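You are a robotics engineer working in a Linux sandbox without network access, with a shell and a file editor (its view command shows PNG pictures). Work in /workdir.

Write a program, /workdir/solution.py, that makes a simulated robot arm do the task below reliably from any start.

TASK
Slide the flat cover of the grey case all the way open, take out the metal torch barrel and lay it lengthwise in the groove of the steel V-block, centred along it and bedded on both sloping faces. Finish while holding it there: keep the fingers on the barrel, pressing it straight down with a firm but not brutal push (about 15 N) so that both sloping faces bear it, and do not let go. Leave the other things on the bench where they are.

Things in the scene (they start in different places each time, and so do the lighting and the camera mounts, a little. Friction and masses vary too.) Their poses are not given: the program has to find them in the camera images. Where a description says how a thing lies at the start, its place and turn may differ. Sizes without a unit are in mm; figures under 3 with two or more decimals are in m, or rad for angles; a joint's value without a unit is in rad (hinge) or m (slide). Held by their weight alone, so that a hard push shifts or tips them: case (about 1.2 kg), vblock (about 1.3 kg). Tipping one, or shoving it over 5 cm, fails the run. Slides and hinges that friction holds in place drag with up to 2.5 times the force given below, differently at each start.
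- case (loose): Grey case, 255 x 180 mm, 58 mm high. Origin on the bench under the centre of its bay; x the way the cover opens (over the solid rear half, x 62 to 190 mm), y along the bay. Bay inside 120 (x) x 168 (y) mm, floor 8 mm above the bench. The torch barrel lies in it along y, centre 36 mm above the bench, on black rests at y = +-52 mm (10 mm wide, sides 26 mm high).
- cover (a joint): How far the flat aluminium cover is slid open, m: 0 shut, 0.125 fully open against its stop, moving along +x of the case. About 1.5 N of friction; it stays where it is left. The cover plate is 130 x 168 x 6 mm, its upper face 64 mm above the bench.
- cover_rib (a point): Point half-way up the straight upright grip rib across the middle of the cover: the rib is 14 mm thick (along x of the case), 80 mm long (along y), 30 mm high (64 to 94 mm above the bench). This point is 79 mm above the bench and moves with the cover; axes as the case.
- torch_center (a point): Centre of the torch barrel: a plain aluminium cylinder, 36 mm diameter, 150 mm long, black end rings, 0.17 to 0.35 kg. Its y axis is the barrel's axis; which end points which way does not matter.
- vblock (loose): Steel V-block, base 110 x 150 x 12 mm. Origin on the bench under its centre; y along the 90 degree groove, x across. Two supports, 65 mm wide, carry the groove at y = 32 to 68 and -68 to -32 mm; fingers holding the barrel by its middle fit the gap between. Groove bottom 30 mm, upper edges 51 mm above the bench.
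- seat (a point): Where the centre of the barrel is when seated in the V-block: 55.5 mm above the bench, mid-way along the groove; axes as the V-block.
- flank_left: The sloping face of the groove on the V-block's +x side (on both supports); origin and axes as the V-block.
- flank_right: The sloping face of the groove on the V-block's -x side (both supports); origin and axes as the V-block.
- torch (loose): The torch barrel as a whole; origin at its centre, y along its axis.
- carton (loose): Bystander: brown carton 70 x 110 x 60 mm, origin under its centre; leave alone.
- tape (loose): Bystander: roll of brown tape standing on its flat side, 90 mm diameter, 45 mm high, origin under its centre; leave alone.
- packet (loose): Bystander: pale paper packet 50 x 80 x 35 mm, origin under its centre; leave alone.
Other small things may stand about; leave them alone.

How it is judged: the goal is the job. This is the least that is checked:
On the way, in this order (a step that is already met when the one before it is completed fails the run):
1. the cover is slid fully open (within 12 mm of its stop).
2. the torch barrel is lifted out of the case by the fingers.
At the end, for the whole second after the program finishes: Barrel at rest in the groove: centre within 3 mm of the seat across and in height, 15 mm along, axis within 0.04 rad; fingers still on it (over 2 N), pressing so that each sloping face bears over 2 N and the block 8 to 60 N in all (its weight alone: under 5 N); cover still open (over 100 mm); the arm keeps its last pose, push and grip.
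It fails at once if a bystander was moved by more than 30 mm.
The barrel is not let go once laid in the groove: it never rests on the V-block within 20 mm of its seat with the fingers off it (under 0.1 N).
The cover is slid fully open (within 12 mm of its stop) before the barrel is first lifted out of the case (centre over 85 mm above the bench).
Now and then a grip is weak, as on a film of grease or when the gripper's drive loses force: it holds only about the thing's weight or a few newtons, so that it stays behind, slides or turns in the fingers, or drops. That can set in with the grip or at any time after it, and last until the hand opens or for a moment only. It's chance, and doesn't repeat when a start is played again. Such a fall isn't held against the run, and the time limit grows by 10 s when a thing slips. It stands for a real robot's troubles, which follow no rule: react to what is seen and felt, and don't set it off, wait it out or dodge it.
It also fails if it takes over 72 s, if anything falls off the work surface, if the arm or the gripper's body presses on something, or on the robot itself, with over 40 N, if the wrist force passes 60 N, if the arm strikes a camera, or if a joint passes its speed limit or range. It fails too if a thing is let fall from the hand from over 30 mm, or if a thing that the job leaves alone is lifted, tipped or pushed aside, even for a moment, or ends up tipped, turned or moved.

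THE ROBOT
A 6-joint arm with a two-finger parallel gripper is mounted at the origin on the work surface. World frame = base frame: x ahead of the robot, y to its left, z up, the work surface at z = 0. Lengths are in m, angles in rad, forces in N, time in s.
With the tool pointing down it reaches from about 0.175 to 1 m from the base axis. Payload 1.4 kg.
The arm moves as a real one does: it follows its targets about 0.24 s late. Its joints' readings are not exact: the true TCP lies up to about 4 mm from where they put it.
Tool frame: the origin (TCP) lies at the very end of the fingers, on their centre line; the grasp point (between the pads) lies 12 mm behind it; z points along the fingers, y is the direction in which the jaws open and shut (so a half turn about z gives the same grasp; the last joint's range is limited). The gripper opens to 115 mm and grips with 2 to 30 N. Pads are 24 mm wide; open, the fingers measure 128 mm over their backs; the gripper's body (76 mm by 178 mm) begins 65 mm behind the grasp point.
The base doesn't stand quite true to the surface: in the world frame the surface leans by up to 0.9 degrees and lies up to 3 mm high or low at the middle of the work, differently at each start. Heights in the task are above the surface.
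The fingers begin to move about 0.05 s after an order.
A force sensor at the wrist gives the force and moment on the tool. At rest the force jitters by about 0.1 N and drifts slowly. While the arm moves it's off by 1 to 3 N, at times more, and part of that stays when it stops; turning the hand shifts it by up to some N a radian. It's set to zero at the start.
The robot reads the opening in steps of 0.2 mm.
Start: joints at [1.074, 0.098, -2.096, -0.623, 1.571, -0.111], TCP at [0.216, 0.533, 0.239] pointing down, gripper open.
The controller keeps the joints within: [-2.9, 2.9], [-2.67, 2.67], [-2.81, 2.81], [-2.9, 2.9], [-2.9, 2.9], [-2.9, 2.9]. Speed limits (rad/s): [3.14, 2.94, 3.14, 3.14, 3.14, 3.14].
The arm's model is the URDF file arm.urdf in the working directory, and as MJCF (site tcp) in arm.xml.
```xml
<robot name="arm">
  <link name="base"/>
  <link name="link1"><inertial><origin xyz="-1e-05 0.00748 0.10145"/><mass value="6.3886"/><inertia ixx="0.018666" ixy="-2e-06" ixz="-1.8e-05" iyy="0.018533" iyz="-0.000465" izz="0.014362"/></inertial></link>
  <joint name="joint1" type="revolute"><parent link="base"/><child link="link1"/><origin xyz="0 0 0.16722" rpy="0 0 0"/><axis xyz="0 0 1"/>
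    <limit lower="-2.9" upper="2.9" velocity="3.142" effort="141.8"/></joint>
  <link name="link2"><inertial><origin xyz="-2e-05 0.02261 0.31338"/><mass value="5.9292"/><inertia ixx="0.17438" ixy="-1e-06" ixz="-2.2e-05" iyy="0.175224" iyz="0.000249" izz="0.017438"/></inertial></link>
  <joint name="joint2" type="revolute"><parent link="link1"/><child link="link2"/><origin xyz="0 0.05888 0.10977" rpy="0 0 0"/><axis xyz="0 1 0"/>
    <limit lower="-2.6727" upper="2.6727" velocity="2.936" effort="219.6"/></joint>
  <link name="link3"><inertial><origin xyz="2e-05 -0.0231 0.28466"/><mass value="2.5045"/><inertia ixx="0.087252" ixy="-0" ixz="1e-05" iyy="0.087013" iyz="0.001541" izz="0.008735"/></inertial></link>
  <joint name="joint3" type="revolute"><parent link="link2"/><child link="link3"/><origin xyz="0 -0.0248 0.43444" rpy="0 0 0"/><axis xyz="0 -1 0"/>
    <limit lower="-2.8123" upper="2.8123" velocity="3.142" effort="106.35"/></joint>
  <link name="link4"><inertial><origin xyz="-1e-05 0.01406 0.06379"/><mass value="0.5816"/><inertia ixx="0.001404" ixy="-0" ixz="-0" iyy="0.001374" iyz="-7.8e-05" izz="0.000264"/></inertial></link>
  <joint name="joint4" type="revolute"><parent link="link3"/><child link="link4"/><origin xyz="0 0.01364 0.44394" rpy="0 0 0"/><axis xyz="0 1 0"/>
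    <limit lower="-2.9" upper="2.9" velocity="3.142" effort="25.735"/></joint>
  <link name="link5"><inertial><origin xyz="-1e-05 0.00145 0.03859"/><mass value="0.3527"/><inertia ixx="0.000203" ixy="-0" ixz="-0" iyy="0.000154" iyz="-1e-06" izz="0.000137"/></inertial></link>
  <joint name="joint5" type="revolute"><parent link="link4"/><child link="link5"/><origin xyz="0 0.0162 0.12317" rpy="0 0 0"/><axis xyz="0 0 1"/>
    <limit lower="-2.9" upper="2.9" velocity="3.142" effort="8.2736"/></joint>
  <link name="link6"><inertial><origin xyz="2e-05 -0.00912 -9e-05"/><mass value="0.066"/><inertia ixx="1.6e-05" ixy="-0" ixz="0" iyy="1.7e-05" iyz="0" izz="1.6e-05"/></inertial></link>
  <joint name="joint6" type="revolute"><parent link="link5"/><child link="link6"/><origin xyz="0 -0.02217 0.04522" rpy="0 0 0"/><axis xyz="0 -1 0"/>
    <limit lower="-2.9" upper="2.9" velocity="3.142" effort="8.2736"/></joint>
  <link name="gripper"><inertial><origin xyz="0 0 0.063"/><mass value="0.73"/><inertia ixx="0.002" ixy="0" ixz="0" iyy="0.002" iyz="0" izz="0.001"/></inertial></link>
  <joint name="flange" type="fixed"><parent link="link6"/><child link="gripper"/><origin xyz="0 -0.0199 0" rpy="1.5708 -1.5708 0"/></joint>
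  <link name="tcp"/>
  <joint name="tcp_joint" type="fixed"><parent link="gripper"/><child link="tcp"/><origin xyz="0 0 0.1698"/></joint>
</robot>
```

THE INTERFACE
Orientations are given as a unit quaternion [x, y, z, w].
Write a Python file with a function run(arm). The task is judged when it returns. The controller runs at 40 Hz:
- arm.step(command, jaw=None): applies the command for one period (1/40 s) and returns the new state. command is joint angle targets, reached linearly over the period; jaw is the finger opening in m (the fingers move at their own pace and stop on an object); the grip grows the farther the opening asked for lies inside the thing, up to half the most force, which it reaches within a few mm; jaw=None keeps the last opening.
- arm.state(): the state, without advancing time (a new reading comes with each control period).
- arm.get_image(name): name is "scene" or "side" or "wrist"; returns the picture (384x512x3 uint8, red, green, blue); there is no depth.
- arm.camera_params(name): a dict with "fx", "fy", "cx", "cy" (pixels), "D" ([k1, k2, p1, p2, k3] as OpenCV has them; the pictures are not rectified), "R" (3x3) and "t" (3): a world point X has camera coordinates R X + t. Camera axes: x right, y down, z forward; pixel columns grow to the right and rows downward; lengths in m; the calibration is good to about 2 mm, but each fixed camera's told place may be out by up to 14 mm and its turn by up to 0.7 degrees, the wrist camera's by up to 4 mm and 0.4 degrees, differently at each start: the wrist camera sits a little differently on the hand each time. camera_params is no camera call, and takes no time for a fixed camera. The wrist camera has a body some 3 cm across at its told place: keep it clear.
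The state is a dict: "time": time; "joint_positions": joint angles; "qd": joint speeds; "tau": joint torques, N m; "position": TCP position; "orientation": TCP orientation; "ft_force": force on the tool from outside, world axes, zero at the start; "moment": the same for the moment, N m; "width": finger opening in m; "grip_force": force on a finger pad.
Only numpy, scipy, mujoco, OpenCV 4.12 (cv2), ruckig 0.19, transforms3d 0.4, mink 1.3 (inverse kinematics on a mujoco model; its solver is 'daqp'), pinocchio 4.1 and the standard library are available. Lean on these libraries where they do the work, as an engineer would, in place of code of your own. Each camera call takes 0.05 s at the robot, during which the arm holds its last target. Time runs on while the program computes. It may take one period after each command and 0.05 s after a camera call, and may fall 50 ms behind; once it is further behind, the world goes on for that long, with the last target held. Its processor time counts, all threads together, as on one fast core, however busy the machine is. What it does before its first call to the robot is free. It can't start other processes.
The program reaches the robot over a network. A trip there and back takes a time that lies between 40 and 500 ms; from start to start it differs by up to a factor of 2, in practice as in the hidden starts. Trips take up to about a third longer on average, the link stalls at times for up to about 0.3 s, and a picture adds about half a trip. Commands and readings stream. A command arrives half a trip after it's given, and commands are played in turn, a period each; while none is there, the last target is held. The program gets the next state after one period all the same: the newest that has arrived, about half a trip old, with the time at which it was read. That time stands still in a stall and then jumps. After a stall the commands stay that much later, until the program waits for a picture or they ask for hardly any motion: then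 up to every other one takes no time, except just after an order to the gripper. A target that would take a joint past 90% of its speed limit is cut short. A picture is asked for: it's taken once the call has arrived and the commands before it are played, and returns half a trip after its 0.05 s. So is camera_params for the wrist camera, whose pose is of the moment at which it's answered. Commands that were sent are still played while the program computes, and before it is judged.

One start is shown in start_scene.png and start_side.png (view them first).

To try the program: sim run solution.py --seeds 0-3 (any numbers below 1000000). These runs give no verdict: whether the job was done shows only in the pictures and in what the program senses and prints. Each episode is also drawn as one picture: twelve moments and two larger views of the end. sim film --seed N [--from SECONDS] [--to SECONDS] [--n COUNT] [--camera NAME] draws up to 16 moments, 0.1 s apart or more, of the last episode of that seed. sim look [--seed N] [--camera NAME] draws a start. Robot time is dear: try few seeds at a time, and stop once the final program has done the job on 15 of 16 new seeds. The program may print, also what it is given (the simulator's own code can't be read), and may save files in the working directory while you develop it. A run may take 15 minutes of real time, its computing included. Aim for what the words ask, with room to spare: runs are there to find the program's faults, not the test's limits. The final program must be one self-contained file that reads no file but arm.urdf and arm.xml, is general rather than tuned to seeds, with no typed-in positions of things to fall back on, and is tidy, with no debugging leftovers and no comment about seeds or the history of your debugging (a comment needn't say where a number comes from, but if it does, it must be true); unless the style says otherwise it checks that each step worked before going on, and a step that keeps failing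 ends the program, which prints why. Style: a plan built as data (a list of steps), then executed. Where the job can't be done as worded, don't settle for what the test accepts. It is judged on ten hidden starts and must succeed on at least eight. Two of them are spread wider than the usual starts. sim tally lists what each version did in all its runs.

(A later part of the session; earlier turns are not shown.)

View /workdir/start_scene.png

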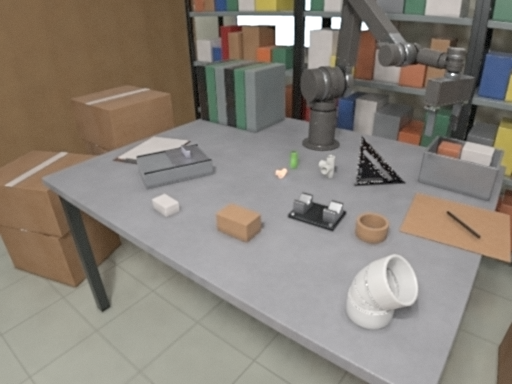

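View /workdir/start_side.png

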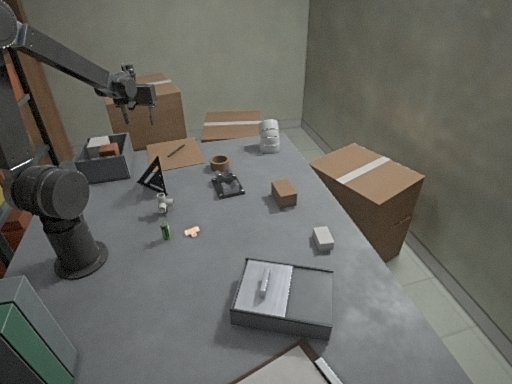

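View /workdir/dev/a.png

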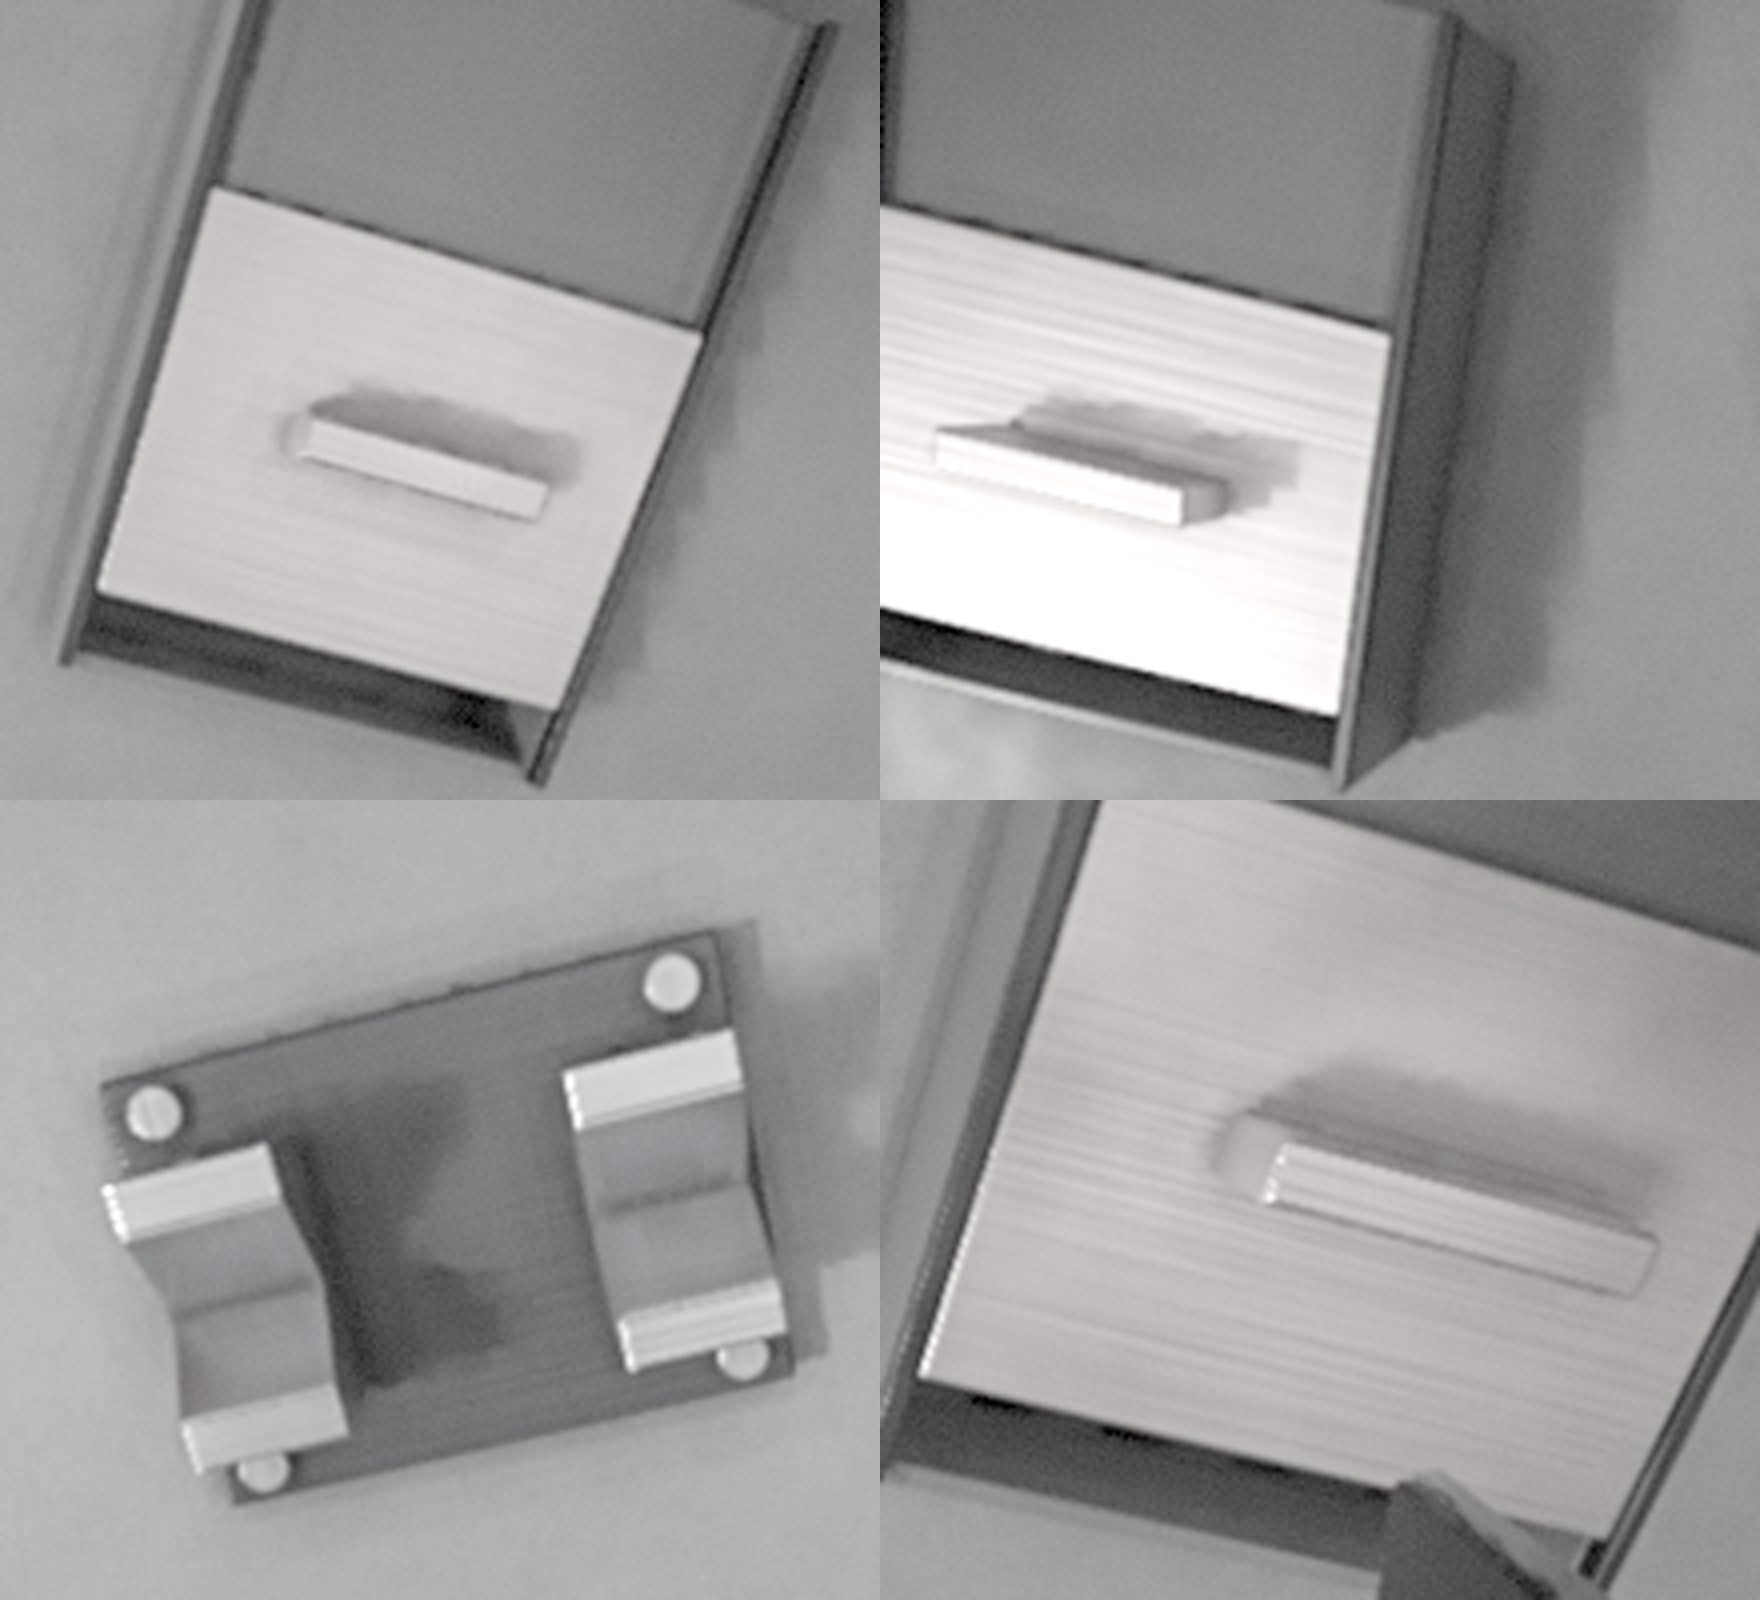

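```bash
cd /workdir; cat > dev/vision.py <<'E'
from dataclasses import dataclass, field
from typing import Callable

import cv2
import mink
import mujoco
import numpy as np
from ruckig import InputParameter, Ruckig, Trajectory
from scipy.optimize import least_squares
from scipy.spatial.transform import Rotation

cv2.setNumThreads(1)

# --------------------------------------------------------------------------- shapes
COVER_TRAVEL = 0.125
RIB_THICKNESS = 0.014
BARREL_RADIUS = 0.018
BARREL_HALF = 0.075
REST_HEIGHT = 0.036
SEAT_HEIGHT = 0.0555
PAD_DEPTH = 0.012


def spin(yaw):
    c, s = np.cos(yaw), np.sin(yaw)
    return np.array([[c, -s, 0], [s, c, 0], [0, 0, 1.0]])


def line(a, b, slides=0):
    """Samples of a straight edge, in mm: rows of point, tangent and whether it slides."""
    a, b = np.array(a, float), np.array(b, float)
    length = np.linalg.norm(b - a)
    n = max(1, round(length / 12))
    points = a + np.outer((np.arange(n) + 0.5) / n, b - a)
    return np.c_[points / 1000, np.tile((b - a) / length, (n, 1)), np.full(n, slides)]


def outline(x0, x1, y0, y1, z, slides=0):
    corners = [(x0, y0, z), (x1, y0, z), (x1, y1, z), (x0, y1, z)]
    return np.vstack([line(corners[i - 1], corners[i], slides) for i in range(4)])


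def hidden(points, eye, boxes):
    """Which points have one of the boxes (x0, x1, y0, y1, z0, z1) between them and the eye."""
    ray = (eye - points + 1e-12)[:, None]
    a = (boxes[:, 0::2] - points[:, None]) / ray
    b = (boxes[:, 1::2] - points[:, None]) / ray
    enter = np.maximum(np.minimum(a, b).max(2), 0)
    leave = np.minimum(np.maximum(a, b).min(2), 1)
    return (leave - enter > 0.008).any(1)


class Shape:
    """A thing's edges and solid boxes. Its pose is (x, y, z, yaw, extra)."""
    edges = boxes = None

    def frame(self, pose, lean):
        return lean @ spin(pose[3]), pose[:3]

    def samples(self, pose, eye):
        """Points and tangents of the edges, and which of them the eye sees, in the thing's frame."""
        points = self.edges[:, :3] + np.outer(self.edges[:, 6], [pose[4], 0, 0])
        return points, self.edges[:, 3:6]

    def solids(self, pose):
        return self.boxes[:, :6] / 1000 + np.outer(self.boxes[:, 6], [pose[4], pose[4], 0, 0, 0, 0])


class Case(Shape):
    """The extra entry of the pose is how far the cover is open."""
    edges = np.vstack(
        [outline(-65, 65, -84, 84, 64, 1), outline(-7, 7, -40, 40, 94, 1),
         line((-65, -84, 58), (-65, 84, 58)), line((190, -84, 58), (190, 84, 58))]
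        + [line((-65, y, z), (190, y, z)) for y in (-90, 90) for z in (0, 66)])
    boxes = np.array([(-65, 190, -90, 90, 0, 58, 0), (-65, 65, -84, 84, 58, 64, 1),
                      (-7, 7, -40, 40, 64, 94, 1)], float)


class Block(Shape):
    edges = np.vstack(
        [outline(-55, 55, -75, 75, 12)]
        + [outline(21 * i, 32.5 * i, 32 * j, 68 * j, 51) for i in (-1, 1) for j in (-1, 1)]
        + [line((21 * i, y, 51), (0, y, 30)) for i in (-1, 1) for y in (-68, -32, 32, 68)])
    boxes = np.array(
        [(x0, x1, y0, y0 + 36, 12, z, 0) for y0 in (-68, 32)
         for x0, x1, z in ((-32.5, -21, 51), (-21, -10, 40), (-10, 10, 30), (10, 21, 40), (21, 32.5, 51))],
        float)


CASE, BLOCK = Case(), Block()


# --------------------------------------------------------------------------- vision
class View:
    """A wrist picture with the pose of the hand at the moment it was taken."""

    def __init__(self, image, state, lens):
        self.grey = np.log(cv2.GaussianBlur(image.astype(np.float32).mean(2), (0, 0), 0.7) + 20)
        self.hand = np.array(state["position"])
        self.turn = Rotation.from_quat(state["orientation"]).as_matrix()
        self.lens = lens
        half = state["width"] / 2
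        self.fingers = np.array([(-0.017, 0.017, half - 0.005, half + 0.014, -0.08, 0.004),
                                 (-0.017, 0.017, -half - 0.014, -half + 0.005, -0.08, 0.004),
                                 (-0.04, 0.03, -0.09, 0.09, -0.12, -0.072)])

    def eye(self, mount):
        return self.hand + self.turn @ (self.lens.place + mount[:3])

    def project(self, points, mount):
        turn = self.turn @ self.lens.turn @ cv2.Rodrigues(mount[3:])[0]
        local = (points - self.eye(mount)) @ turn
        flat = np.clip(local[:, :2] / np.maximum(local[:, 2:], 0.01), -1.3, 1.3)
        k1, k2, p1, p2, k3 = self.lens.distortion
        r2 = (flat ** 2).sum(1, keepdims=True)
        skew = 2 * flat.prod(1, keepdims=True) * [p1, p2] + (r2 + 2 * flat ** 2) * [p2, p1]
        return (flat * (1 + r2 * (k1 + r2 * (k2 + r2 * k3))) + skew) * self.lens.focal + self.lens.centre

    def sees(self, points, mount):
        pixels = self.project(points, mount)
        inside = ((pixels > 4) & (pixels < np.array(self.grey.shape[::-1]) - 5)).all(1)
        return inside & ~hidden((points - self.hand) @ self.turn, self.lens.place + mount[:3], self.fingers)

    def read(self, pixels):
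        pixels = pixels.astype(np.float32)
        return cv2.remap(self.grey, pixels, None, cv2.INTER_LINEAR, borderMode=cv2.BORDER_REPLICATE)


class Lens:
    """The wrist camera as told, with its pose in the tool frame."""

    def __init__(self, params, state):
        hand = Rotation.from_quat(state["orientation"]).as_matrix()
        turn = np.array(params["R"]).T
        self.place = hand.T @ (-turn @ params["t"] - state["position"])
        self.turn = hand.T @ turn
        self.focal = np.array([params["fx"], params["fy"]])
        self.centre = np.array([params["cx"], params["cy"]])
        self.distortion = np.array(params["D"])
E
cat > dev/t1.py <<'E'
import sys; sys.path.insert(0,'dev')
from vision import *
import pickle
out,log=pickle.load(open('dev/probe_0.pkl','rb'))
lens=Lens(out[2][2],out[2][3]); vs=[View(o[1],o[3],lens) for o in out[3:]]
# rectified views at several heights
def rect(v,c,yaw,z,w=.32,h=.24,res=.0004):
    gx,gy=np.meshgrid(np.arange(-w/2,w/2,res),np.arange(h/2,-h/2,-res))
    P=np.c_[gx.ravel(),gy.ravel(),0*gx.ravel()]@spin(yaw).T+[c[0],c[1],z]
    return np.exp(v.read(v.project(P,np.zeros(6)).reshape(*gx.shape,2)))-20
def bp(v,px,z):
    return least_squares(lambda p:v.project(np.array([[p[0],p[1],z]]),np.zeros(6))[0]-px,v.hand[:2]).x
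for i,pts,z in [(0,[(260+215/4,187/4),(260+702/4,336/4),(260+553/4,710/4),(260+98/4,590/4)],.064),(0,[(260+60/4,662/4),(260+540/4,786/4),(260+838/4,25/4)],.066),(2,[(130+102/4,30+283/4),(130+715/4,30+130/4),(130+795/4,30+575/4),(130+232/4,30+703/4)],.012)]:
    P=np.array([bp(vs[i],np.array(p)-.4,z) for p in pts]); print(P,np.linalg.norm(P-np.roll(P,1,0),axis=1),P.mean(0))
E
python dev/t1.py
```

```text
[[ 0.55535934  0.1541236 ]
 [ 0.51219563 -0.00738115]
 [ 0.38631406  0.02668841]
 [ 0.42819067  0.1879829 ]] [0.1315991  0.16717324 0.13041052 0.16664202] [0.47051492 0.09035344]
[[ 0.40365279  0.20062609]
 [ 0.35889098  0.02871115]
 [ 0.60471648 -0.03636506]] [0.31079159 0.17764674 0.25429331] [0.45575341 0.06432406]
[[ 0.52227374 -0.12811196]
 [ 0.55629165 -0.27309993]
 [ 0.45041504 -0.29806863]
 [ 0.41596967 -0.15275683]] [0.10912344 0.14892525 0.10878093 0.14933855] [ 0.48623752 -0.21300933]
```

```bash
cd /workdir; cat >> dev/vision.py <<'E'


CELL = 0.004
GRID_X, GRID_Y = np.arange(0.0, 1.05, CELL), np.arange(-0.8, 0.8, CELL)
DIRECTIONS = 12


def edge_maps(views, height, mount):
    """Per edge direction, a bench-aligned map of how plainly an edge shows at this height."""
    ground = np.stack(np.meshgrid(GRID_X, GRID_Y, [height], indexing="ij"), -1).reshape(-1, 3)
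    shape = len(GRID_X), len(GRID_Y)
    maps = np.zeros((DIRECTIONS, *shape), np.float32)
    for view in views:
        pixels = view.project(ground, mount).reshape(*shape, 2)
        inside = ((pixels > 2) & (pixels < np.array(view.grey.shape[::-1]) - 3)).all(2)
        plan = view.read(pixels)
        gx, gy = (cv2.Scharr(plan, -1, *d, scale=1 / 16) * inside for d in ((0, 1), (1, 0)))
        for k in range(DIRECTIONS):
            c, s = (float(f(np.pi * k / DIRECTIONS)) for f in (np.cos, np.sin))
            np.maximum(maps[k], abs(c * gy - s * gx) - 2 * abs(c * gx + s * gy), out=maps[k])
    return [cv2.dilate((100 * m * m / (m * m + 0.06 ** 2)).astype(np.uint16), np.ones((2, 2))) for m in maps]


def search(views, template, turns, mount, count):
    """The best few (x, y, yaw) at which a template of level edges matches the views."""
    maps = {z: np.pad(edge_maps(views, z, mount), ((0, 0), (60, 60), (60, 60))) for z in set(template[:, 2])}
    nx, ny = len(GRID_X), len(GRID_Y)
    best, best_yaw = np.zeros((nx, ny), np.uint16), np.zeros((nx, ny))
    for yaw in np.arange(0, turns * 2 * np.pi, np.radians(5)):
        cells = np.round(template[:, :3] @ spin(yaw).T / CELL).astype(int) + 60
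        bins = np.round((np.arctan2(template[:, 4], template[:, 3]) + yaw) / np.pi * DIRECTIONS).astype(int)
        total = np.zeros_like(best)
        for (i, j, _), z, k in zip(cells, template[:, 2], bins % DIRECTIONS):
            total += maps[z][k, i:i + nx, j:j + ny]
        best_yaw[total > best] = yaw
        np.maximum(best, total, out=best)
    found = []
    for _ in range(count):
        i, j = np.unravel_index(best.argmax(), best.shape)
        found.append((GRID_X[i], GRID_Y[j], best_yaw[i, j], best[i, j] / len(template)))
        best[max(i - 4, 0):i + 5, max(j - 4, 0):j + 5] = 0
    return found


def match(view, points, tangents, mount, reach):
    """For each edge sample, the nearest strong image edge within reach pixels across it."""
    pixels = view.project(points, mount)
    along = view.project(points + 0.001 * tangents, mount) - pixels
    along /= np.linalg.norm(along, axis=1, keepdims=True) + 1e-9
    across = along[:, ::-1] * [1, -1]
    steps = np.arange(-reach - 1, reach + 1.1, 0.5)
    strip = pixels[:, None] + steps[:, None] * across[:, None]
    profile = np.mean([view.read(strip + k * along[:, None]) for k in (-3, -1.5, 0, 1.5, 3)], 0)
    slope = abs(profile[:, 2:] - profile[:, :-2])
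    before, here, after = slope[:, :-2], slope[:, 1:-1], slope[:, 2:]
    steps = steps[2:-2]
    merit = np.sqrt(here) * np.exp(-0.5 * (steps / (0.6 * reach)) ** 2) * ((here >= before) & (here > after))
    pick = np.arange(len(points)), merit.argmax(1)
    bend = np.minimum(before[pick] - 2 * here[pick] + after[pick], -1e-6)
    shift = steps[pick[1]] + np.clip(0.25 * (before[pick] - after[pick]) / bend, -0.25, 0.25)
    strength = here[pick] * (merit[pick] > 0)
    return pixels + shift[:, None] * across, across, shift, strength ** 2 / (strength ** 2 + 0.025 ** 2)


def fit(shape, views, guess, spread, reaches):
    """Fit (pose 5, bench lean 2, camera mount error 6) to the views' edges.

    guess and spread are the prior. Returns the fit and the share of edge samples that agree with it.
    """
    def place(x):
        return shape.frame(x[:5], cv2.Rodrigues(np.array([x[5], x[6], 0]))[0])

    def edges(x, view):
        turn, origin = place(x)
        points, tangents = shape.samples(x[:5], (view.eye(x[7:]) - origin) @ turn)
        return points @ turn.T + origin, tangents @ turn.T

    def residuals(u, pairs, scale):
        x = guess + u * spread
        parts = [u]
        for view, seen, target, across, weight in pairs:
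            miss = ((view.project(edges(x, view)[0][seen], x[7:]) - target) * across).sum(1)
            parts.append(weight * np.sign(miss) * scale * np.sqrt(np.log1p((miss / scale) ** 2)))
        return np.concatenate(parts)

    u, support = np.zeros(len(guess)), 0.0
    for reach in (*reaches, None):
        x = guess + u * spread
        turn, origin = place(x)
        pairs, agree = [], []
        for view in views:
            points, tangents = edges(x, view)
            eye = (view.eye(x[7:]) - origin) @ turn
            seen = view.sees(points, x[7:]) & ~hidden((points - origin) @ turn, eye, shape.solids(x[:5]))
            if seen.sum() > 4:
                target, across, shift, weight = match(view, points[seen], tangents[seen], x[7:], reach or 2)
                pairs.append((view, seen, target, across, weight))
                agree.append(weight * (abs(shift) < 1.0))
        if not pairs:
            break
        if reach is None:
            support = np.concatenate(agree).mean()
        else:
            u = least_squares(residuals, u, args=(pairs, reach / 4), method="trf", max_nfev=3).x
    return guess + u * spread, support
E
cat > dev/draw.py <<'E'
import numpy as np,cv2
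def overlay(S,shape,view,x,scale=3,img=None):
    if img is None:
        g=np.exp(view.grey)-20; img=cv2.cvtColor(cv2.resize((255*np.clip(g/255,0,1)**.7).astype(np.uint8),None,fx=scale,fy=scale,interpolation=cv2.INTER_CUBIC),cv2.COLOR_GRAY2BGR)
    turn,o=shape.frame(x[:5],cv2.Rodrigues(np.array([x[5],x[6],0]))[0]); eye=(view.eye(x[7:])-o)@turn
    p,t=shape.samples(x[:5],eye); seen=view.sees(p@turn.T+o,x[7:])&~S.hidden(p,eye,shape.solids(x[:5]))
    for s in (-1,1): pass
    a=view.project((p-.002*t)@turn.T+o,x[7:]); b=view.project((p+.002*t)@turn.T+o,x[7:])
    for u,v in zip(a[seen],b[seen]): cv2.line(img,tuple(np.round(((u+.5)*scale-.5)*8).astype(int)),tuple(np.round(((v+.5)*scale-.5)*8).astype(int)),(0,0,255),1,cv2.LINE_AA,3)
    return img
E
cat > dev/t1.py <<'E'
import sys; sys.path.insert(0,'dev')
from vision import *
import vision as S, pickle,time
from draw import overlay
np.set_printoptions(precision=4,suppress=True,linewidth=200)
out,log=pickle.load(open('dev/probe_0.pkl','rb'))
lens=Lens(out[2][2],out[2][3]); vs=[View(o[1],o[3],lens) for o in out[3:]]
Tc=np.vstack([outline(-65,65,-84,84,64),outline(-7,7,-40,40,94)]+[line((-65,y,64),(170,y,64)) for y in(-89,89)])
Tb=BLOCK.edges[BLOCK.edges[:,5]==0]
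res={}
for sh,T,tu in((CASE,Tc,1),(BLOCK,Tb,.5)):
    t=time.process_time(); c=search(vs[:2],T,tu,np.zeros(6),4); print(np.array(c),time.process_time()-t)
    for k,(x,y,a,_) in enumerate(c):
        t=time.process_time()
        g=np.zeros(13); g[:5]=x,y,0,a,0
        if k==0 and sh is CASE: g[4]=.025; g[:2]-=.025*spin(a)[:2,0]
        sp=np.r_[.01,.01,.003,.1,.01,.008,.008,[.002]*3,[.004]*3]
        x,s=fit(sh,vs,g,sp,(8,5,3,2)); print(x,s,time.process_time()-t)
        if k==0: res[sh]=x
ims=[overlay(S,BLOCK,v,res[BLOCK],2,overlay(S,CASE,v,res[CASE],2)) for v in vs]
cv2.imwrite('dev/a.png',np.vstack([np.hstack(ims[:2]),np.hstack(ims[2:])]))
E
OPENBLAS_NUM_THREADS=1 python dev/t1.py
```

View /workdir/dev/a.png

```text
[[ 0.472   0.096   6.0214 92.6604]
 [ 0.452   0.096   6.0214 77.7736]
 [ 0.532   0.076   2.8798 77.3396]
 [ 0.412   0.108   6.0214 72.3113]] 0.182378769
[ 0.4469  0.1021  0.0003  6.0215  0.0242 -0.0008  0.0004  0.     -0.      0.0001 -0.0041 -0.001   0.0031] 0.62141657 0.07758568999999993
[ 0.4512  0.0964  0.0011  6.0282 -0.0008  0.0049 -0.0013  0.      0.      0.0005  0.0018 -0.001   0.0005] 0.65566003 0.07552722099999998
[ 0.5326  0.075   0.0016  2.877  -0.0029  0.0057 -0.0035 -0.     -0.      0.0007  0.0028 -0.0027  0.0081] 0.5466425 0.07685950099999994
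[ 0.412   0.1071  0.0013  6.0216 -0.0003  0.0038 -0.0038 -0.     -0.      0.0006  0.0055 -0.0011  0.0058] 0.54360783 0.08718943200000007
[[ 0.488  -0.212   0.2618 92.8514]
 [ 0.432   0.116   2.8798 80.7162]
 [ 0.5     0.096   2.8798 70.    ]
 [ 0.452   0.104   2.7925 66.8919]] 0.09820621500000004
[ 0.4858 -0.2138  0.0011  0.2334 -0.     -0.0013 -0.0009  0.0001 -0.0001  0.0005 -0.0023  0.0033  0.0024] 0.8727295 0.0565283270000001
[ 0.4305  0.1148 -0.0033  2.8804  0.     -0.0014 -0.0016  0.0001 -0.     -0.0015 -0.0018 -0.0005 -0.0075] 0.26020882 0.06991638600000005
[ 0.4962  0.0956 -0.0016  2.8976 -0.     -0.0014  0.002   0.0002 -0.     -0.0007 -0.0018  0.0012 -0.007 ] 0.22817102 0.06935539600000018
[ 0.4495  0.1046  0.0008  2.7889  0.     -0.0021  0.0005  0.0001  0.      0.0003  0.0002 -0.0015  0.0026] 0.19405776 0.06588117900000001
```

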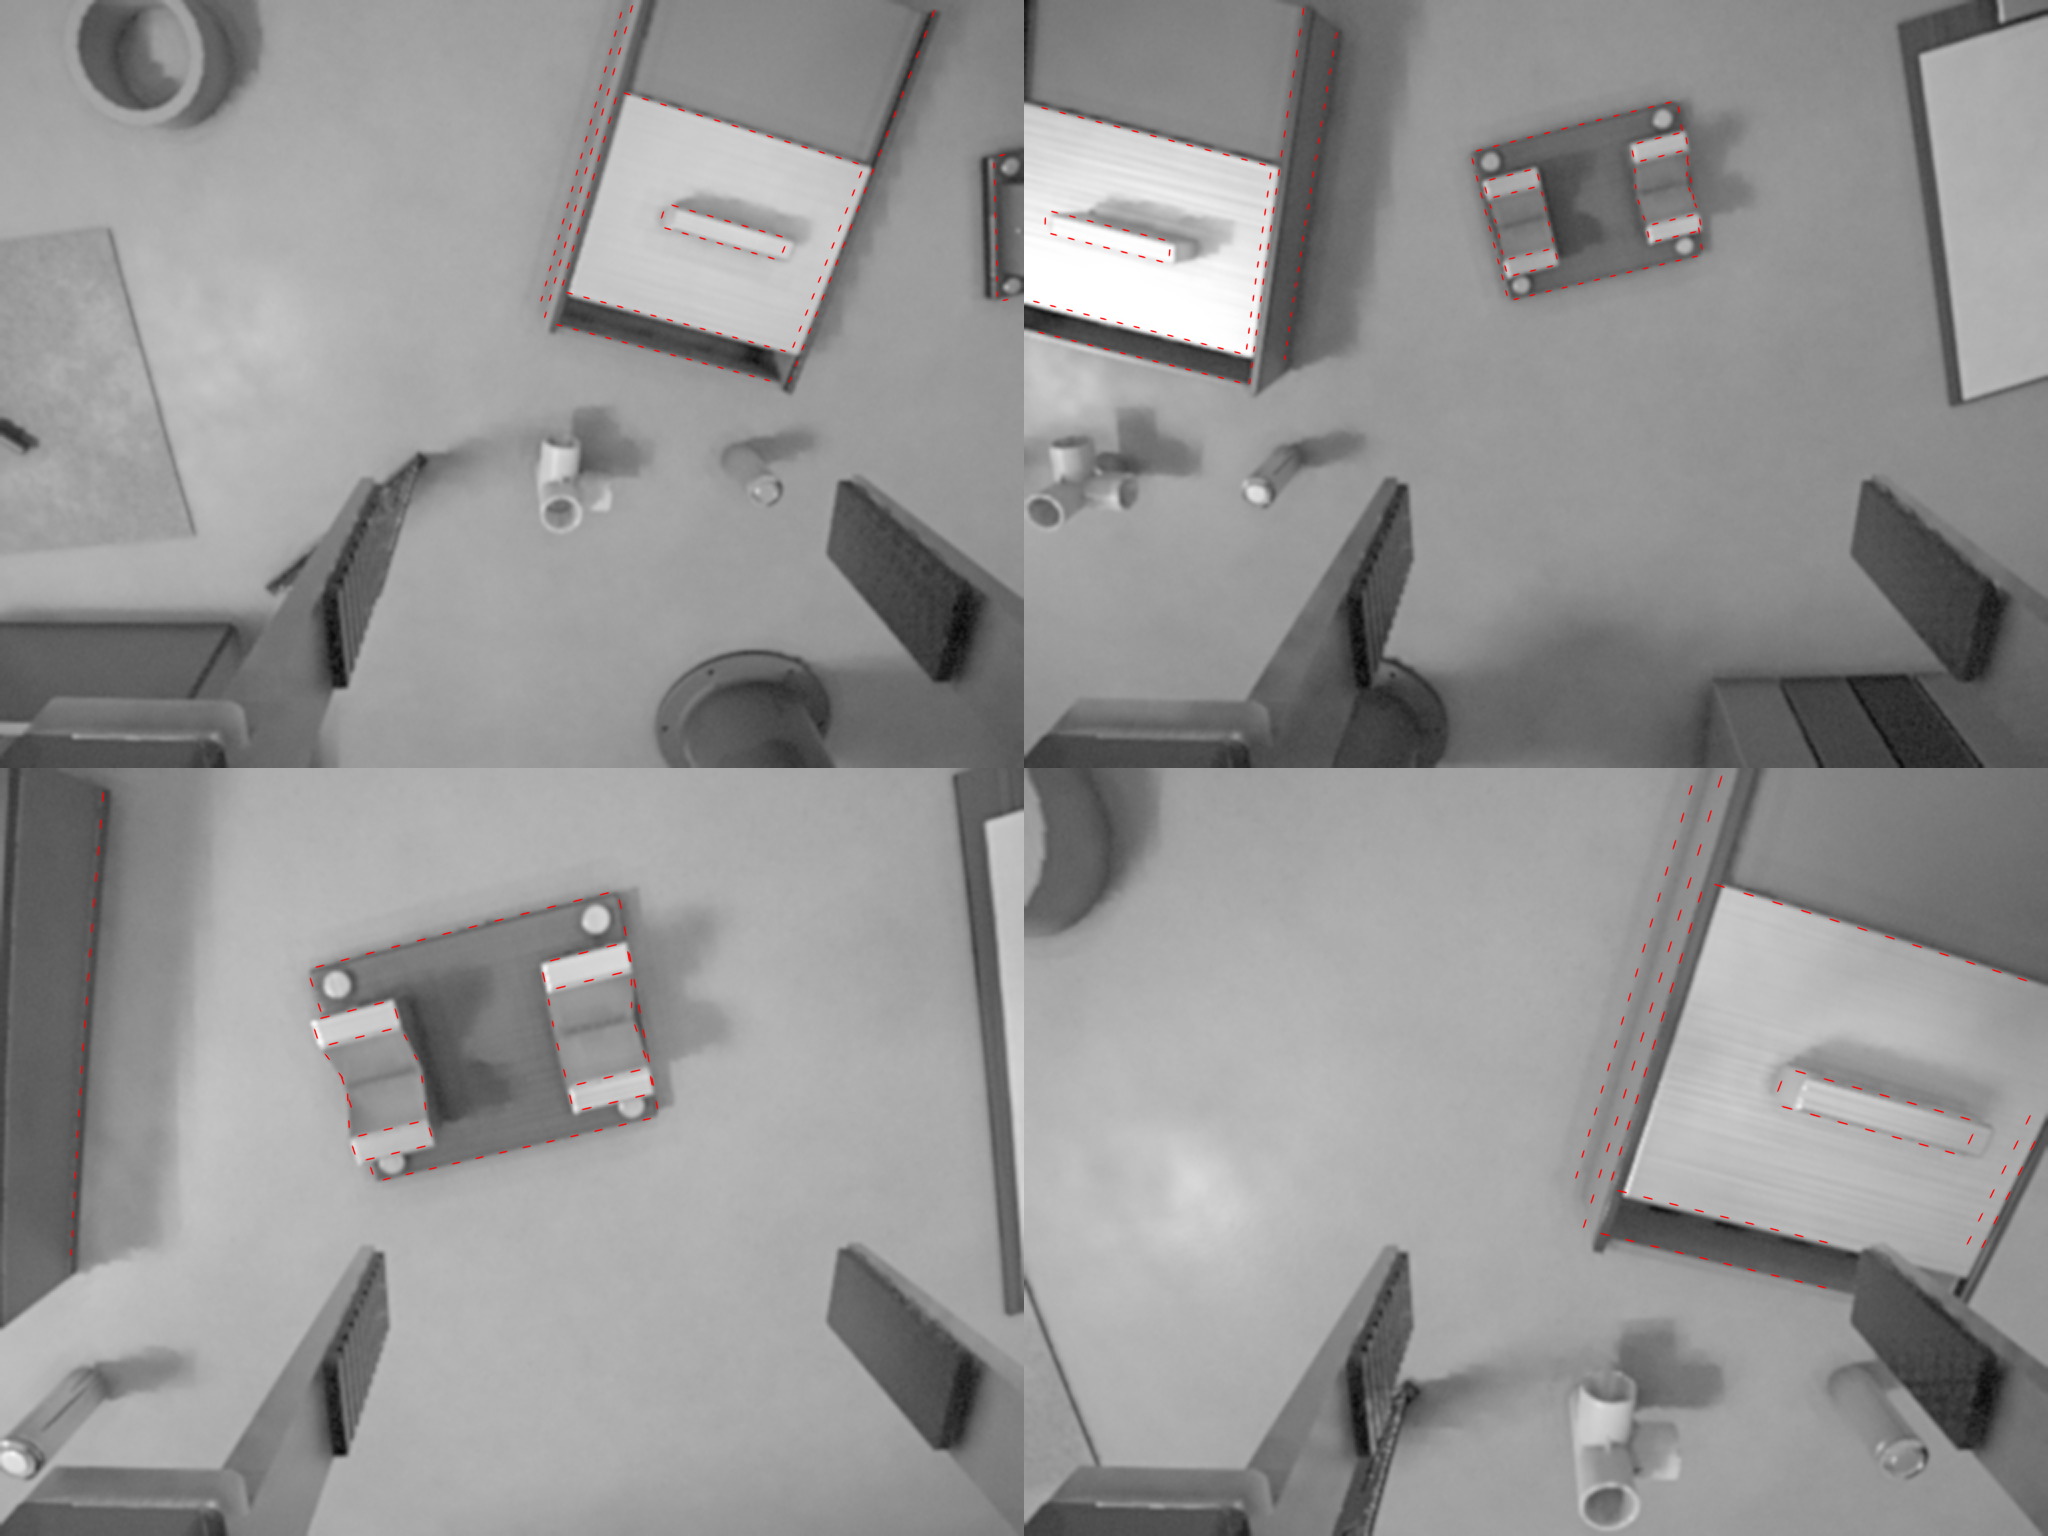

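```bash
cd /workdir; python - <<'E'
s=open('dev/vision.py').read()
s=s.replace('''def line(a, b, slides=0):
    """Samples of a straight edge, in mm: rows of point, tangent and whether it slides."""''','''def line(a, b, bright=0, slides=0):
    """Samples of a straight edge given in mm, as rows of point, tangent, slides and bright.

    bright is 1 if, seen from above, the left side is the brighter, -1 if the right, 0 if either.
    """''')
s=s.replace("np.full(n, slides)]","np.full(n, slides), np.full(n, bright)]")
s=s.replace('''def outline(x0, x1, y0, y1, z, slides=0):
''','''def outline(xs, ys, z, bright, slides=0):
    (x0, x1), (y0, y1) = sorted(xs), sorted(ys)
''').replace("corners[i], slides)","corners[i], bright, slides)")
s=s.replace("[outline(-65, 65, -84, 84, 64, 1), outline(-7, 7, -40, 40, 94, 1),","[outline((-65, 65), (-84, 84), 64, 1, slides=1), outline((-7, 7), (-40, 40), 94, 1, slides=1),")
s=s.replace("outline(-55, 55, -75, 75, 12)","outline((-55, 55), (-75, 75), 12, -1)")
s=s.replace("outline(21 * i, 32.5 * i, 32 * j, 68 * j, 51)","outline((21 * i, 32.5 * i), (32 * j, 68 * j), 51, 1)")
s=s.replace("line((21 * i, y, 51), (0, y, 30)) for i in (-1, 1) for y in (-68, -32, 32, 68)","line((21 * i, y, 51), (0, y, 30)) for i in (-1, 1) for y in (-68, -32, 32, 68)")
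s=s.replace("def match(view, points, tangents, mount, reach):","def match(view, points, tangents, bright, mount, reach):")
s=s.replace("slope = abs(profile[:, 2:] - profile[:, :-2])","slope = profile[:, 2:] - profile[:, :-2]\n    slope = abs(slope) * np.where(slope * bright[:, None] < 0, 0.05, 1)")
s=s.replace("match(view, points[seen], tangents[seen], x[7:], reach or 2)","match(\n                    view, points[seen], tangents[seen], shape.edges[seen, 7], x[7:], reach or 2)")
open('dev/vision.py','w').write(s)
t=open('dev/t1.py').read().replace("outline(-65,65,-84,84,64),outline(-7,7,-40,40,94)","outline((-65,65),(-84,84),64,1),outline((-7,7),(-40,40),94,1)")
open('dev/t1.py','w').write(t)
E
OPENBLAS_NUM_THREADS=1 python dev/t1.py
cat > dev/motion.py <<'E'


# --------------------------------------------------------------------------- motion
PERIOD = 1 / 40
OPEN = 0.115


class Robot:
    """Moves the downward-pointing hand by goals (x, y, z, yaw) and keeps the latest state."""

    def __init__(self, arm):
        self.arm = arm
        model = mujoco.MjModel.from_xml_path("arm.xml")
        self.joints = mink.Configuration(model)
        self.task = mink.FrameTask("tcp", "site", position_cost=1.0, orientation_cost=0.3)
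        self.limits = [mink.ConfigurationLimit(model)]
        self.state = arm.state()
        self.joints.update(np.array(self.state["joint_positions"]))
        self.goal = np.r_[self.state["position"], self.joints.q[0] - self.joints.q[5]]
        self.jaw = OPEN
        self.lens = Lens(arm.camera_params("wrist"), self.state)

    def tick(self, goal=None):
        if goal is not None:
            self.goal = np.array(goal, float)
            turn = mink.SO3.from_matrix(spin(goal[3]) * [1, -1, -1])
            self.task.set_target(mink.SE3.from_rotation_and_translation(turn, self.goal[:3]))
            for _ in range(2):
                rate = mink.solve_ik(self.joints, [self.task], PERIOD, "daqp", 1e-8, limits=self.limits)
                self.joints.integrate_inplace(rate, PERIOD)
        self.state = self.arm.step(self.joints.q, self.jaw)

    def path(self, goal, speed):
        plan, trajectory = InputParameter(4), Trajectory(4)
        plan.current_position, plan.target_position = list(self.goal), list(goal)
        plan.max_velocity = [speed] * 3 + [1.7]
        plan.max_acceleration = [1.2] * 3 + [6.0]
        plan.max_jerk = [10.0] * 3 + [50.0]
        plan.synchronization = Synchronization.Phase
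        Ruckig(4).calculate(plan, trajectory)
        times = np.arange(PERIOD, trajectory.duration + PERIOD, PERIOD)
        return [trajectory.at_time(min(t, trajectory.duration))[0] for t in times]

    def move(self, goal, speed=0.4, stop=None):
        """Go straight to the goal. Returns False if stop() cut the move short."""
        for point in self.path(goal, speed):
            self.tick(point)
            if stop and stop():
                return False
        return True

    def wait(self, seconds):
        for _ in range(round(seconds / PERIOD)):
            self.tick()

    def settle(self, within=0.002):
        for _ in range(80):
            self.tick()
            if abs(self.state["joint_positions"] - self.joints.q).max() < within:
                break

    def look(self):
        self.settle()
        image = self.arm.get_image("wrist")
        self.state = self.arm.state()
        return View(image, self.state, self.lens)
E
sed -i 's/Ruckig, Trajectory/Ruckig, Synchronization, Trajectory/' dev/vision.py
cat > dev/rec.py <<'E'


class _Rec:
    def __init__(s, arm): s.a=arm; s.log=[]; s.pics=[]
    def state(s): return s.a.state()
    def step(s,c,jaw=None):
        st=s.a.step(c,jaw); s.log.append((np.array(c),jaw,st)); return st
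    def get_image(s,n):
        im=s.a.get_image(n); s.pics.append((n,im,s.a.state())); return im
    def camera_params(s,n):
        s.cam=(s.a.camera_params(n),s.a.state()); return s.cam[0]
_run=run
def run(arm):
    import pickle,zlib
    r=_Rec(arm)
    try: _run(r)
    finally:
        tag='%08x'%zlib.crc32(r.pics[0][1].tobytes())
        pickle.dump((r.cam,r.pics,r.log),open(f'dev/rec_{tag}.pkl','wb')); print('REC',tag)
E
cat > dev/explore.py <<'E'
np.set_printoptions(precision=4,suppress=True,linewidth=200)
def run(arm):
    r=Robot(arm); vs=[]
    r.move(r.goal+[0,0,.06,0])
    for y in (.2,-.2):
        r.move([.55,y,.42,0]); vs.append(r.look())
    Tc=np.vstack([outline((-65,65),(-84,84),64,1),outline((-7,7),(-40,40),94,1)]+[line((-65,y,64),(170,y,64)) for y in(-89,89)])
    Tb=BLOCK.edges[BLOCK.edges[:,5]==0]
    sp=np.r_[.01,.01,.003,.1,.01,.008,.008,[.002]*3,[.004]*3]
    def G(x,y,a,c=0): g=np.zeros(13); g[:5]=x,y,0,a,c; g[:2]-=c*spin(a)[:2,0]; return g
    cs=search(vs,Tc,1,np.zeros(6),3); bs=search(vs,Tb,.5,np.zeros(6),3); print(np.array(cs),np.array(bs))
    case,s=max((fit(CASE,vs,G(*cs[0][:3],c),sp,(5,3,2)) for c in (0,.012,.024)),key=lambda f:f[1]); print(case,s)
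    blk,s=fit(BLOCK,vs,G(*bs[0][:3]),sp,(5,3,2)); print(blk,s)
    def hy(p):
        b=np.arctan2(p[1],p[0]); return b+(p[3]+np.pi/2-b+np.pi/2)%np.pi-np.pi/2
    def over(p,a,z): return np.r_[p[:2]-(spin(a)@[.043,.024,0])[:2],z,a]
    a=hy(blk); b=np.arctan2(blk[1],blk[0]); a2=b+np.clip(a-b-np.sign(a-b)*np.pi,-2.5,2.5)
    bv=[]
    for t in (a2,a):
        r.move(over(blk,t,.16)); bv.append(r.look())
    g=blk.copy(); g[5:]=0; blk,s=fit(BLOCK,bv,g,sp,(12,6,3,2)); print(blk,s)
    ac=hy(case); mid=case[:3]+spin(case[3])@[.06,0,0]
    r.move(over(mid,ac,.19)); cv=[r.look()]
    g=case.copy(); g[7:]=blk[7:]; sp2=sp.copy(); sp2[7:]*=.1
    case,s=fit(CASE,cv,g,sp2,(10,5,3,2)); print(case,s,r.state['time'])
    def at(x,z): return np.r_[case[:3]+spin(case[3])@[x,0,z],ac]
    r.jaw=.04; r.move(at(case[4],.115)); r.move(at(case[4],.072),.1); r.settle()
    r.jaw=.02; r.wait(.4); print('slide',r.state['time'])
    r.move(at(.122,.072),.06); r.move(at(.131,.072),.008); r.wait(.6); print('end',r.state['time'])
    r.move(at(.124,.072),.05); r.jaw=.04; r.wait(.3); r.move(at(.124,.12),.2); r.jaw=OPEN
    r.move(over(at(.04,0),ac,.19)); v=r.look(); g=case.copy(); g[4]=.125
    case2,s=fit(CASE,[v],g,sp2,(10,5,3,2)); print(case2,s); case=case2
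    r.jaw=.07; r.move(at(0,.11)); r.look(); r.move(at(0,.022),.1); r.settle(); r.look(); print('grip',r.state['time'])
    r.jaw=.02; r.wait(1.); r.look(); r.move(at(0,.13),.1); r.look()
    def ab(z): return np.r_[blk[:3]+[0,0,z],a]
    r.move(ab(.13),.25); r.look(); r.move(ab(.05),.1); r.look(); f0=r.state['ft_force'].copy(); print('press',r.state['time'])
    r.move(ab(.03),.004,lambda:r.state['ft_force'][2]-f0[2]>12); r.wait(1.5); print(r.state['time'],r.goal-ab(.0415)); r.look()
    g=r.goal.copy(); u=np.r_[spin(a)[:,1],0]
    for d in (.001,-.001,0): r.move(g+d*u,.01); r.wait(1.)
    for d in (.01,-.01,0): r.move(g+[0,0,0,d],.01); r.wait(1.)
E
cat dev/vision.py dev/motion.py dev/explore.py dev/rec.py > dev/x.py; sim run dev/x.py --seeds 0-1
```

```text
[[ 0.472   0.096   6.0214 92.6604]
 [ 0.452   0.096   6.0214 77.7736]
 [ 0.532   0.076   2.8798 77.3396]
 [ 0.412   0.108   6.0214 72.3113]] 0.20606178100000005
[ 0.4471  0.0978  0.      6.0274  0.0243  0.0371 -0.0034  0.     -0.0002  0.     -0.002   0.0048  0.004 ] 0.5868940729342428 0.07986235999999991
[ 0.4542  0.0959  0.0019  6.0181  0.0025  0.0056 -0.0024 -0.0001 -0.      0.0009  0.0041 -0.0024  0.0102] 0.5519914864603476 0.07437893299999998
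[ 0.53    0.0758  0.001   2.8842  0.0006  0.0061  0.0001  0.0001 -0.      0.0005  0.0018 -0.0008  0.0004] 0.46598592836920594 0.07541811199999993
[ 0.4124  0.1072  0.0014  6.0193 -0.0007  0.0037 -0.0047 -0.     -0.      0.0006  0.0065 -0.0016  0.0084] 0.5329801562326766 0.07540484199999997
[[ 0.488  -0.212   0.2618 92.8514]
 [ 0.432   0.116   2.8798 80.7162]
 [ 0.5     0.096   2.8798 70.    ]
 [ 0.452   0.104   2.7925 66.8919]] 0.10460784899999997
[ 0.4858 -0.2139  0.0012  0.2331 -0.     -0.0026 -0.0013  0.0001 -0.0001  0.0005 -0.0023  0.0034  0.0025] 0.8741757588585051 0.06329556099999989
[ 0.4313  0.1135 -0.      2.8736  0.     -0.0023 -0.002   0.     -0.0001 -0.     -0.0037 -0.0023 -0.0053] 0.19423637167617816 0.07979836799999984
[ 0.4958  0.0938 -0.0027  2.8901 -0.      0.0001  0.0025  0.0002 -0.0001 -0.0012 -0.0022  0.0016 -0.0076] 0.1765198256049625 0.08728763299999986
[ 0.449   0.1044 -0.0001  2.8356 -0.      0.001   0.0007  0.0001  0.     -0.     -0.0006  0.0005  0.0004] 0.11603378261799462 0.0824253960000001
seed 0: ran (48.57 s, 0.38 s of it while the program computed)
  peaks (forces smoothed over 0.04 s; joint_speed as a share of its limit): {'wrist_N': 16.86, 'joint_speed': 0.57}
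  printed:
    [[ 0.472   0.092   6.0214 95.7358]
     [ 0.56    0.068   2.8798 79.566 ]
     [ 0.54    0.072   2.8798 77.6698]] [[ 0.492  -0.208   0.1745 92.3919]
     [ 0.424   0.112   2.9671 77.2432]
     [ 0.568   0.076   2.8798 68.9865]]
    [ 0.4493  0.0962  0.0004  6.0231  0.022  -0.0021  0.0123 -0.     -0.0001  0.0002  0.0032  0.0001  0.0034] 0.7138588547048034
    [ 0.4882 -0.2124  0.0005  0.2299 -0.     -0.001  -0.0004  0.0002 -0.0002  0.0002  0.0004  0.0015  0.0053] 0.7240971674656322
    [ 0.4901 -0.213   0.001   0.235   0.      0.0009 -0.0025  0.003   0.0001  0.0002  0.0028  0.0011  0.0003] 0.8542034383119154
    [ 0.4496  0.0962 -0.0002  6.0319  0.0246  0.0048  0.0236  0.003   0.0001  0.0002  0.0028  0.0012  0.0003] 0.6837949165693131 13.5333
    slide 15.8583
    end 19.3583
    [0.4522 0.0955 0.0045 6.0246 0.1259 0.0015 0.0076 0.003  0.0001 0.0002 0.0028 0.0011 0.0003] 0.6600926152914903
    grip 25.7833
    press 34.0333
    37.7583 [ 0.      0.     -0.0003  0.    ]
    REC 9926a9c4
seed 1: ran (49.83 s, 0.37 s of it while the program computed)
  peaks (forces smoothed over 0.04 s; joint_speed as a share of its limit): {'wrist_N': 4.67, 'joint_speed': 0.62}
  printed:
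    [[ 0.572  -0.184   0.0873 90.9434]
     [ 0.7    -0.176   3.2289 69.0377]
     [ 0.636  -0.18    3.2289 67.934 ]] [[ 0.496   0.32    3.0543 85.3514]
     [ 0.268   0.392   1.0472 58.8243]
     [ 0.124   0.628   0.     58.2027]]
    [ 0.5688 -0.1892 -0.0019  0.0421 -0.0004 -0.0066  0.0074  0.0001 -0.0002 -0.0009  0.0019  0.0012  0.0039] 0.7157068317082192
    [ 0.4953  0.3192  0.0011  3.0532 -0.      0.0028 -0.0005  0.     -0.      0.0005  0.0002 -0.0008  0.0009] 0.5086353003439347
    [ 0.4964  0.3152  0.002   3.0569 -0.      0.0037  0.0029  0.0027  0.0023  0.0004  0.0031  0.0028  0.0005] 0.7009221184190952
    [ 0.5728 -0.19   -0.004   0.0398 -0.0035 -0.0092  0.0225  0.0027  0.0023  0.0004  0.0031  0.0028  0.0005] 0.5311571169565109 13.9917
    slide 16.2417
    end 20.2917
    [ 0.5752 -0.1931  0.0018  0.0537  0.1264 -0.007   0.0095  0.0027  0.0023  0.0004  0.0031  0.0028  0.0005] 0.5650687076419129
    grip 26.3833
    press 34.45
    41.0083 [ 0.      0.     -0.0115  0.    ]
    REC ded79db6
seed 0 drawn, picture: /workdir/pics/film_3_0.png
seed 1 drawn, picture: /workdir/pics/film_3_1.png
2 run
```

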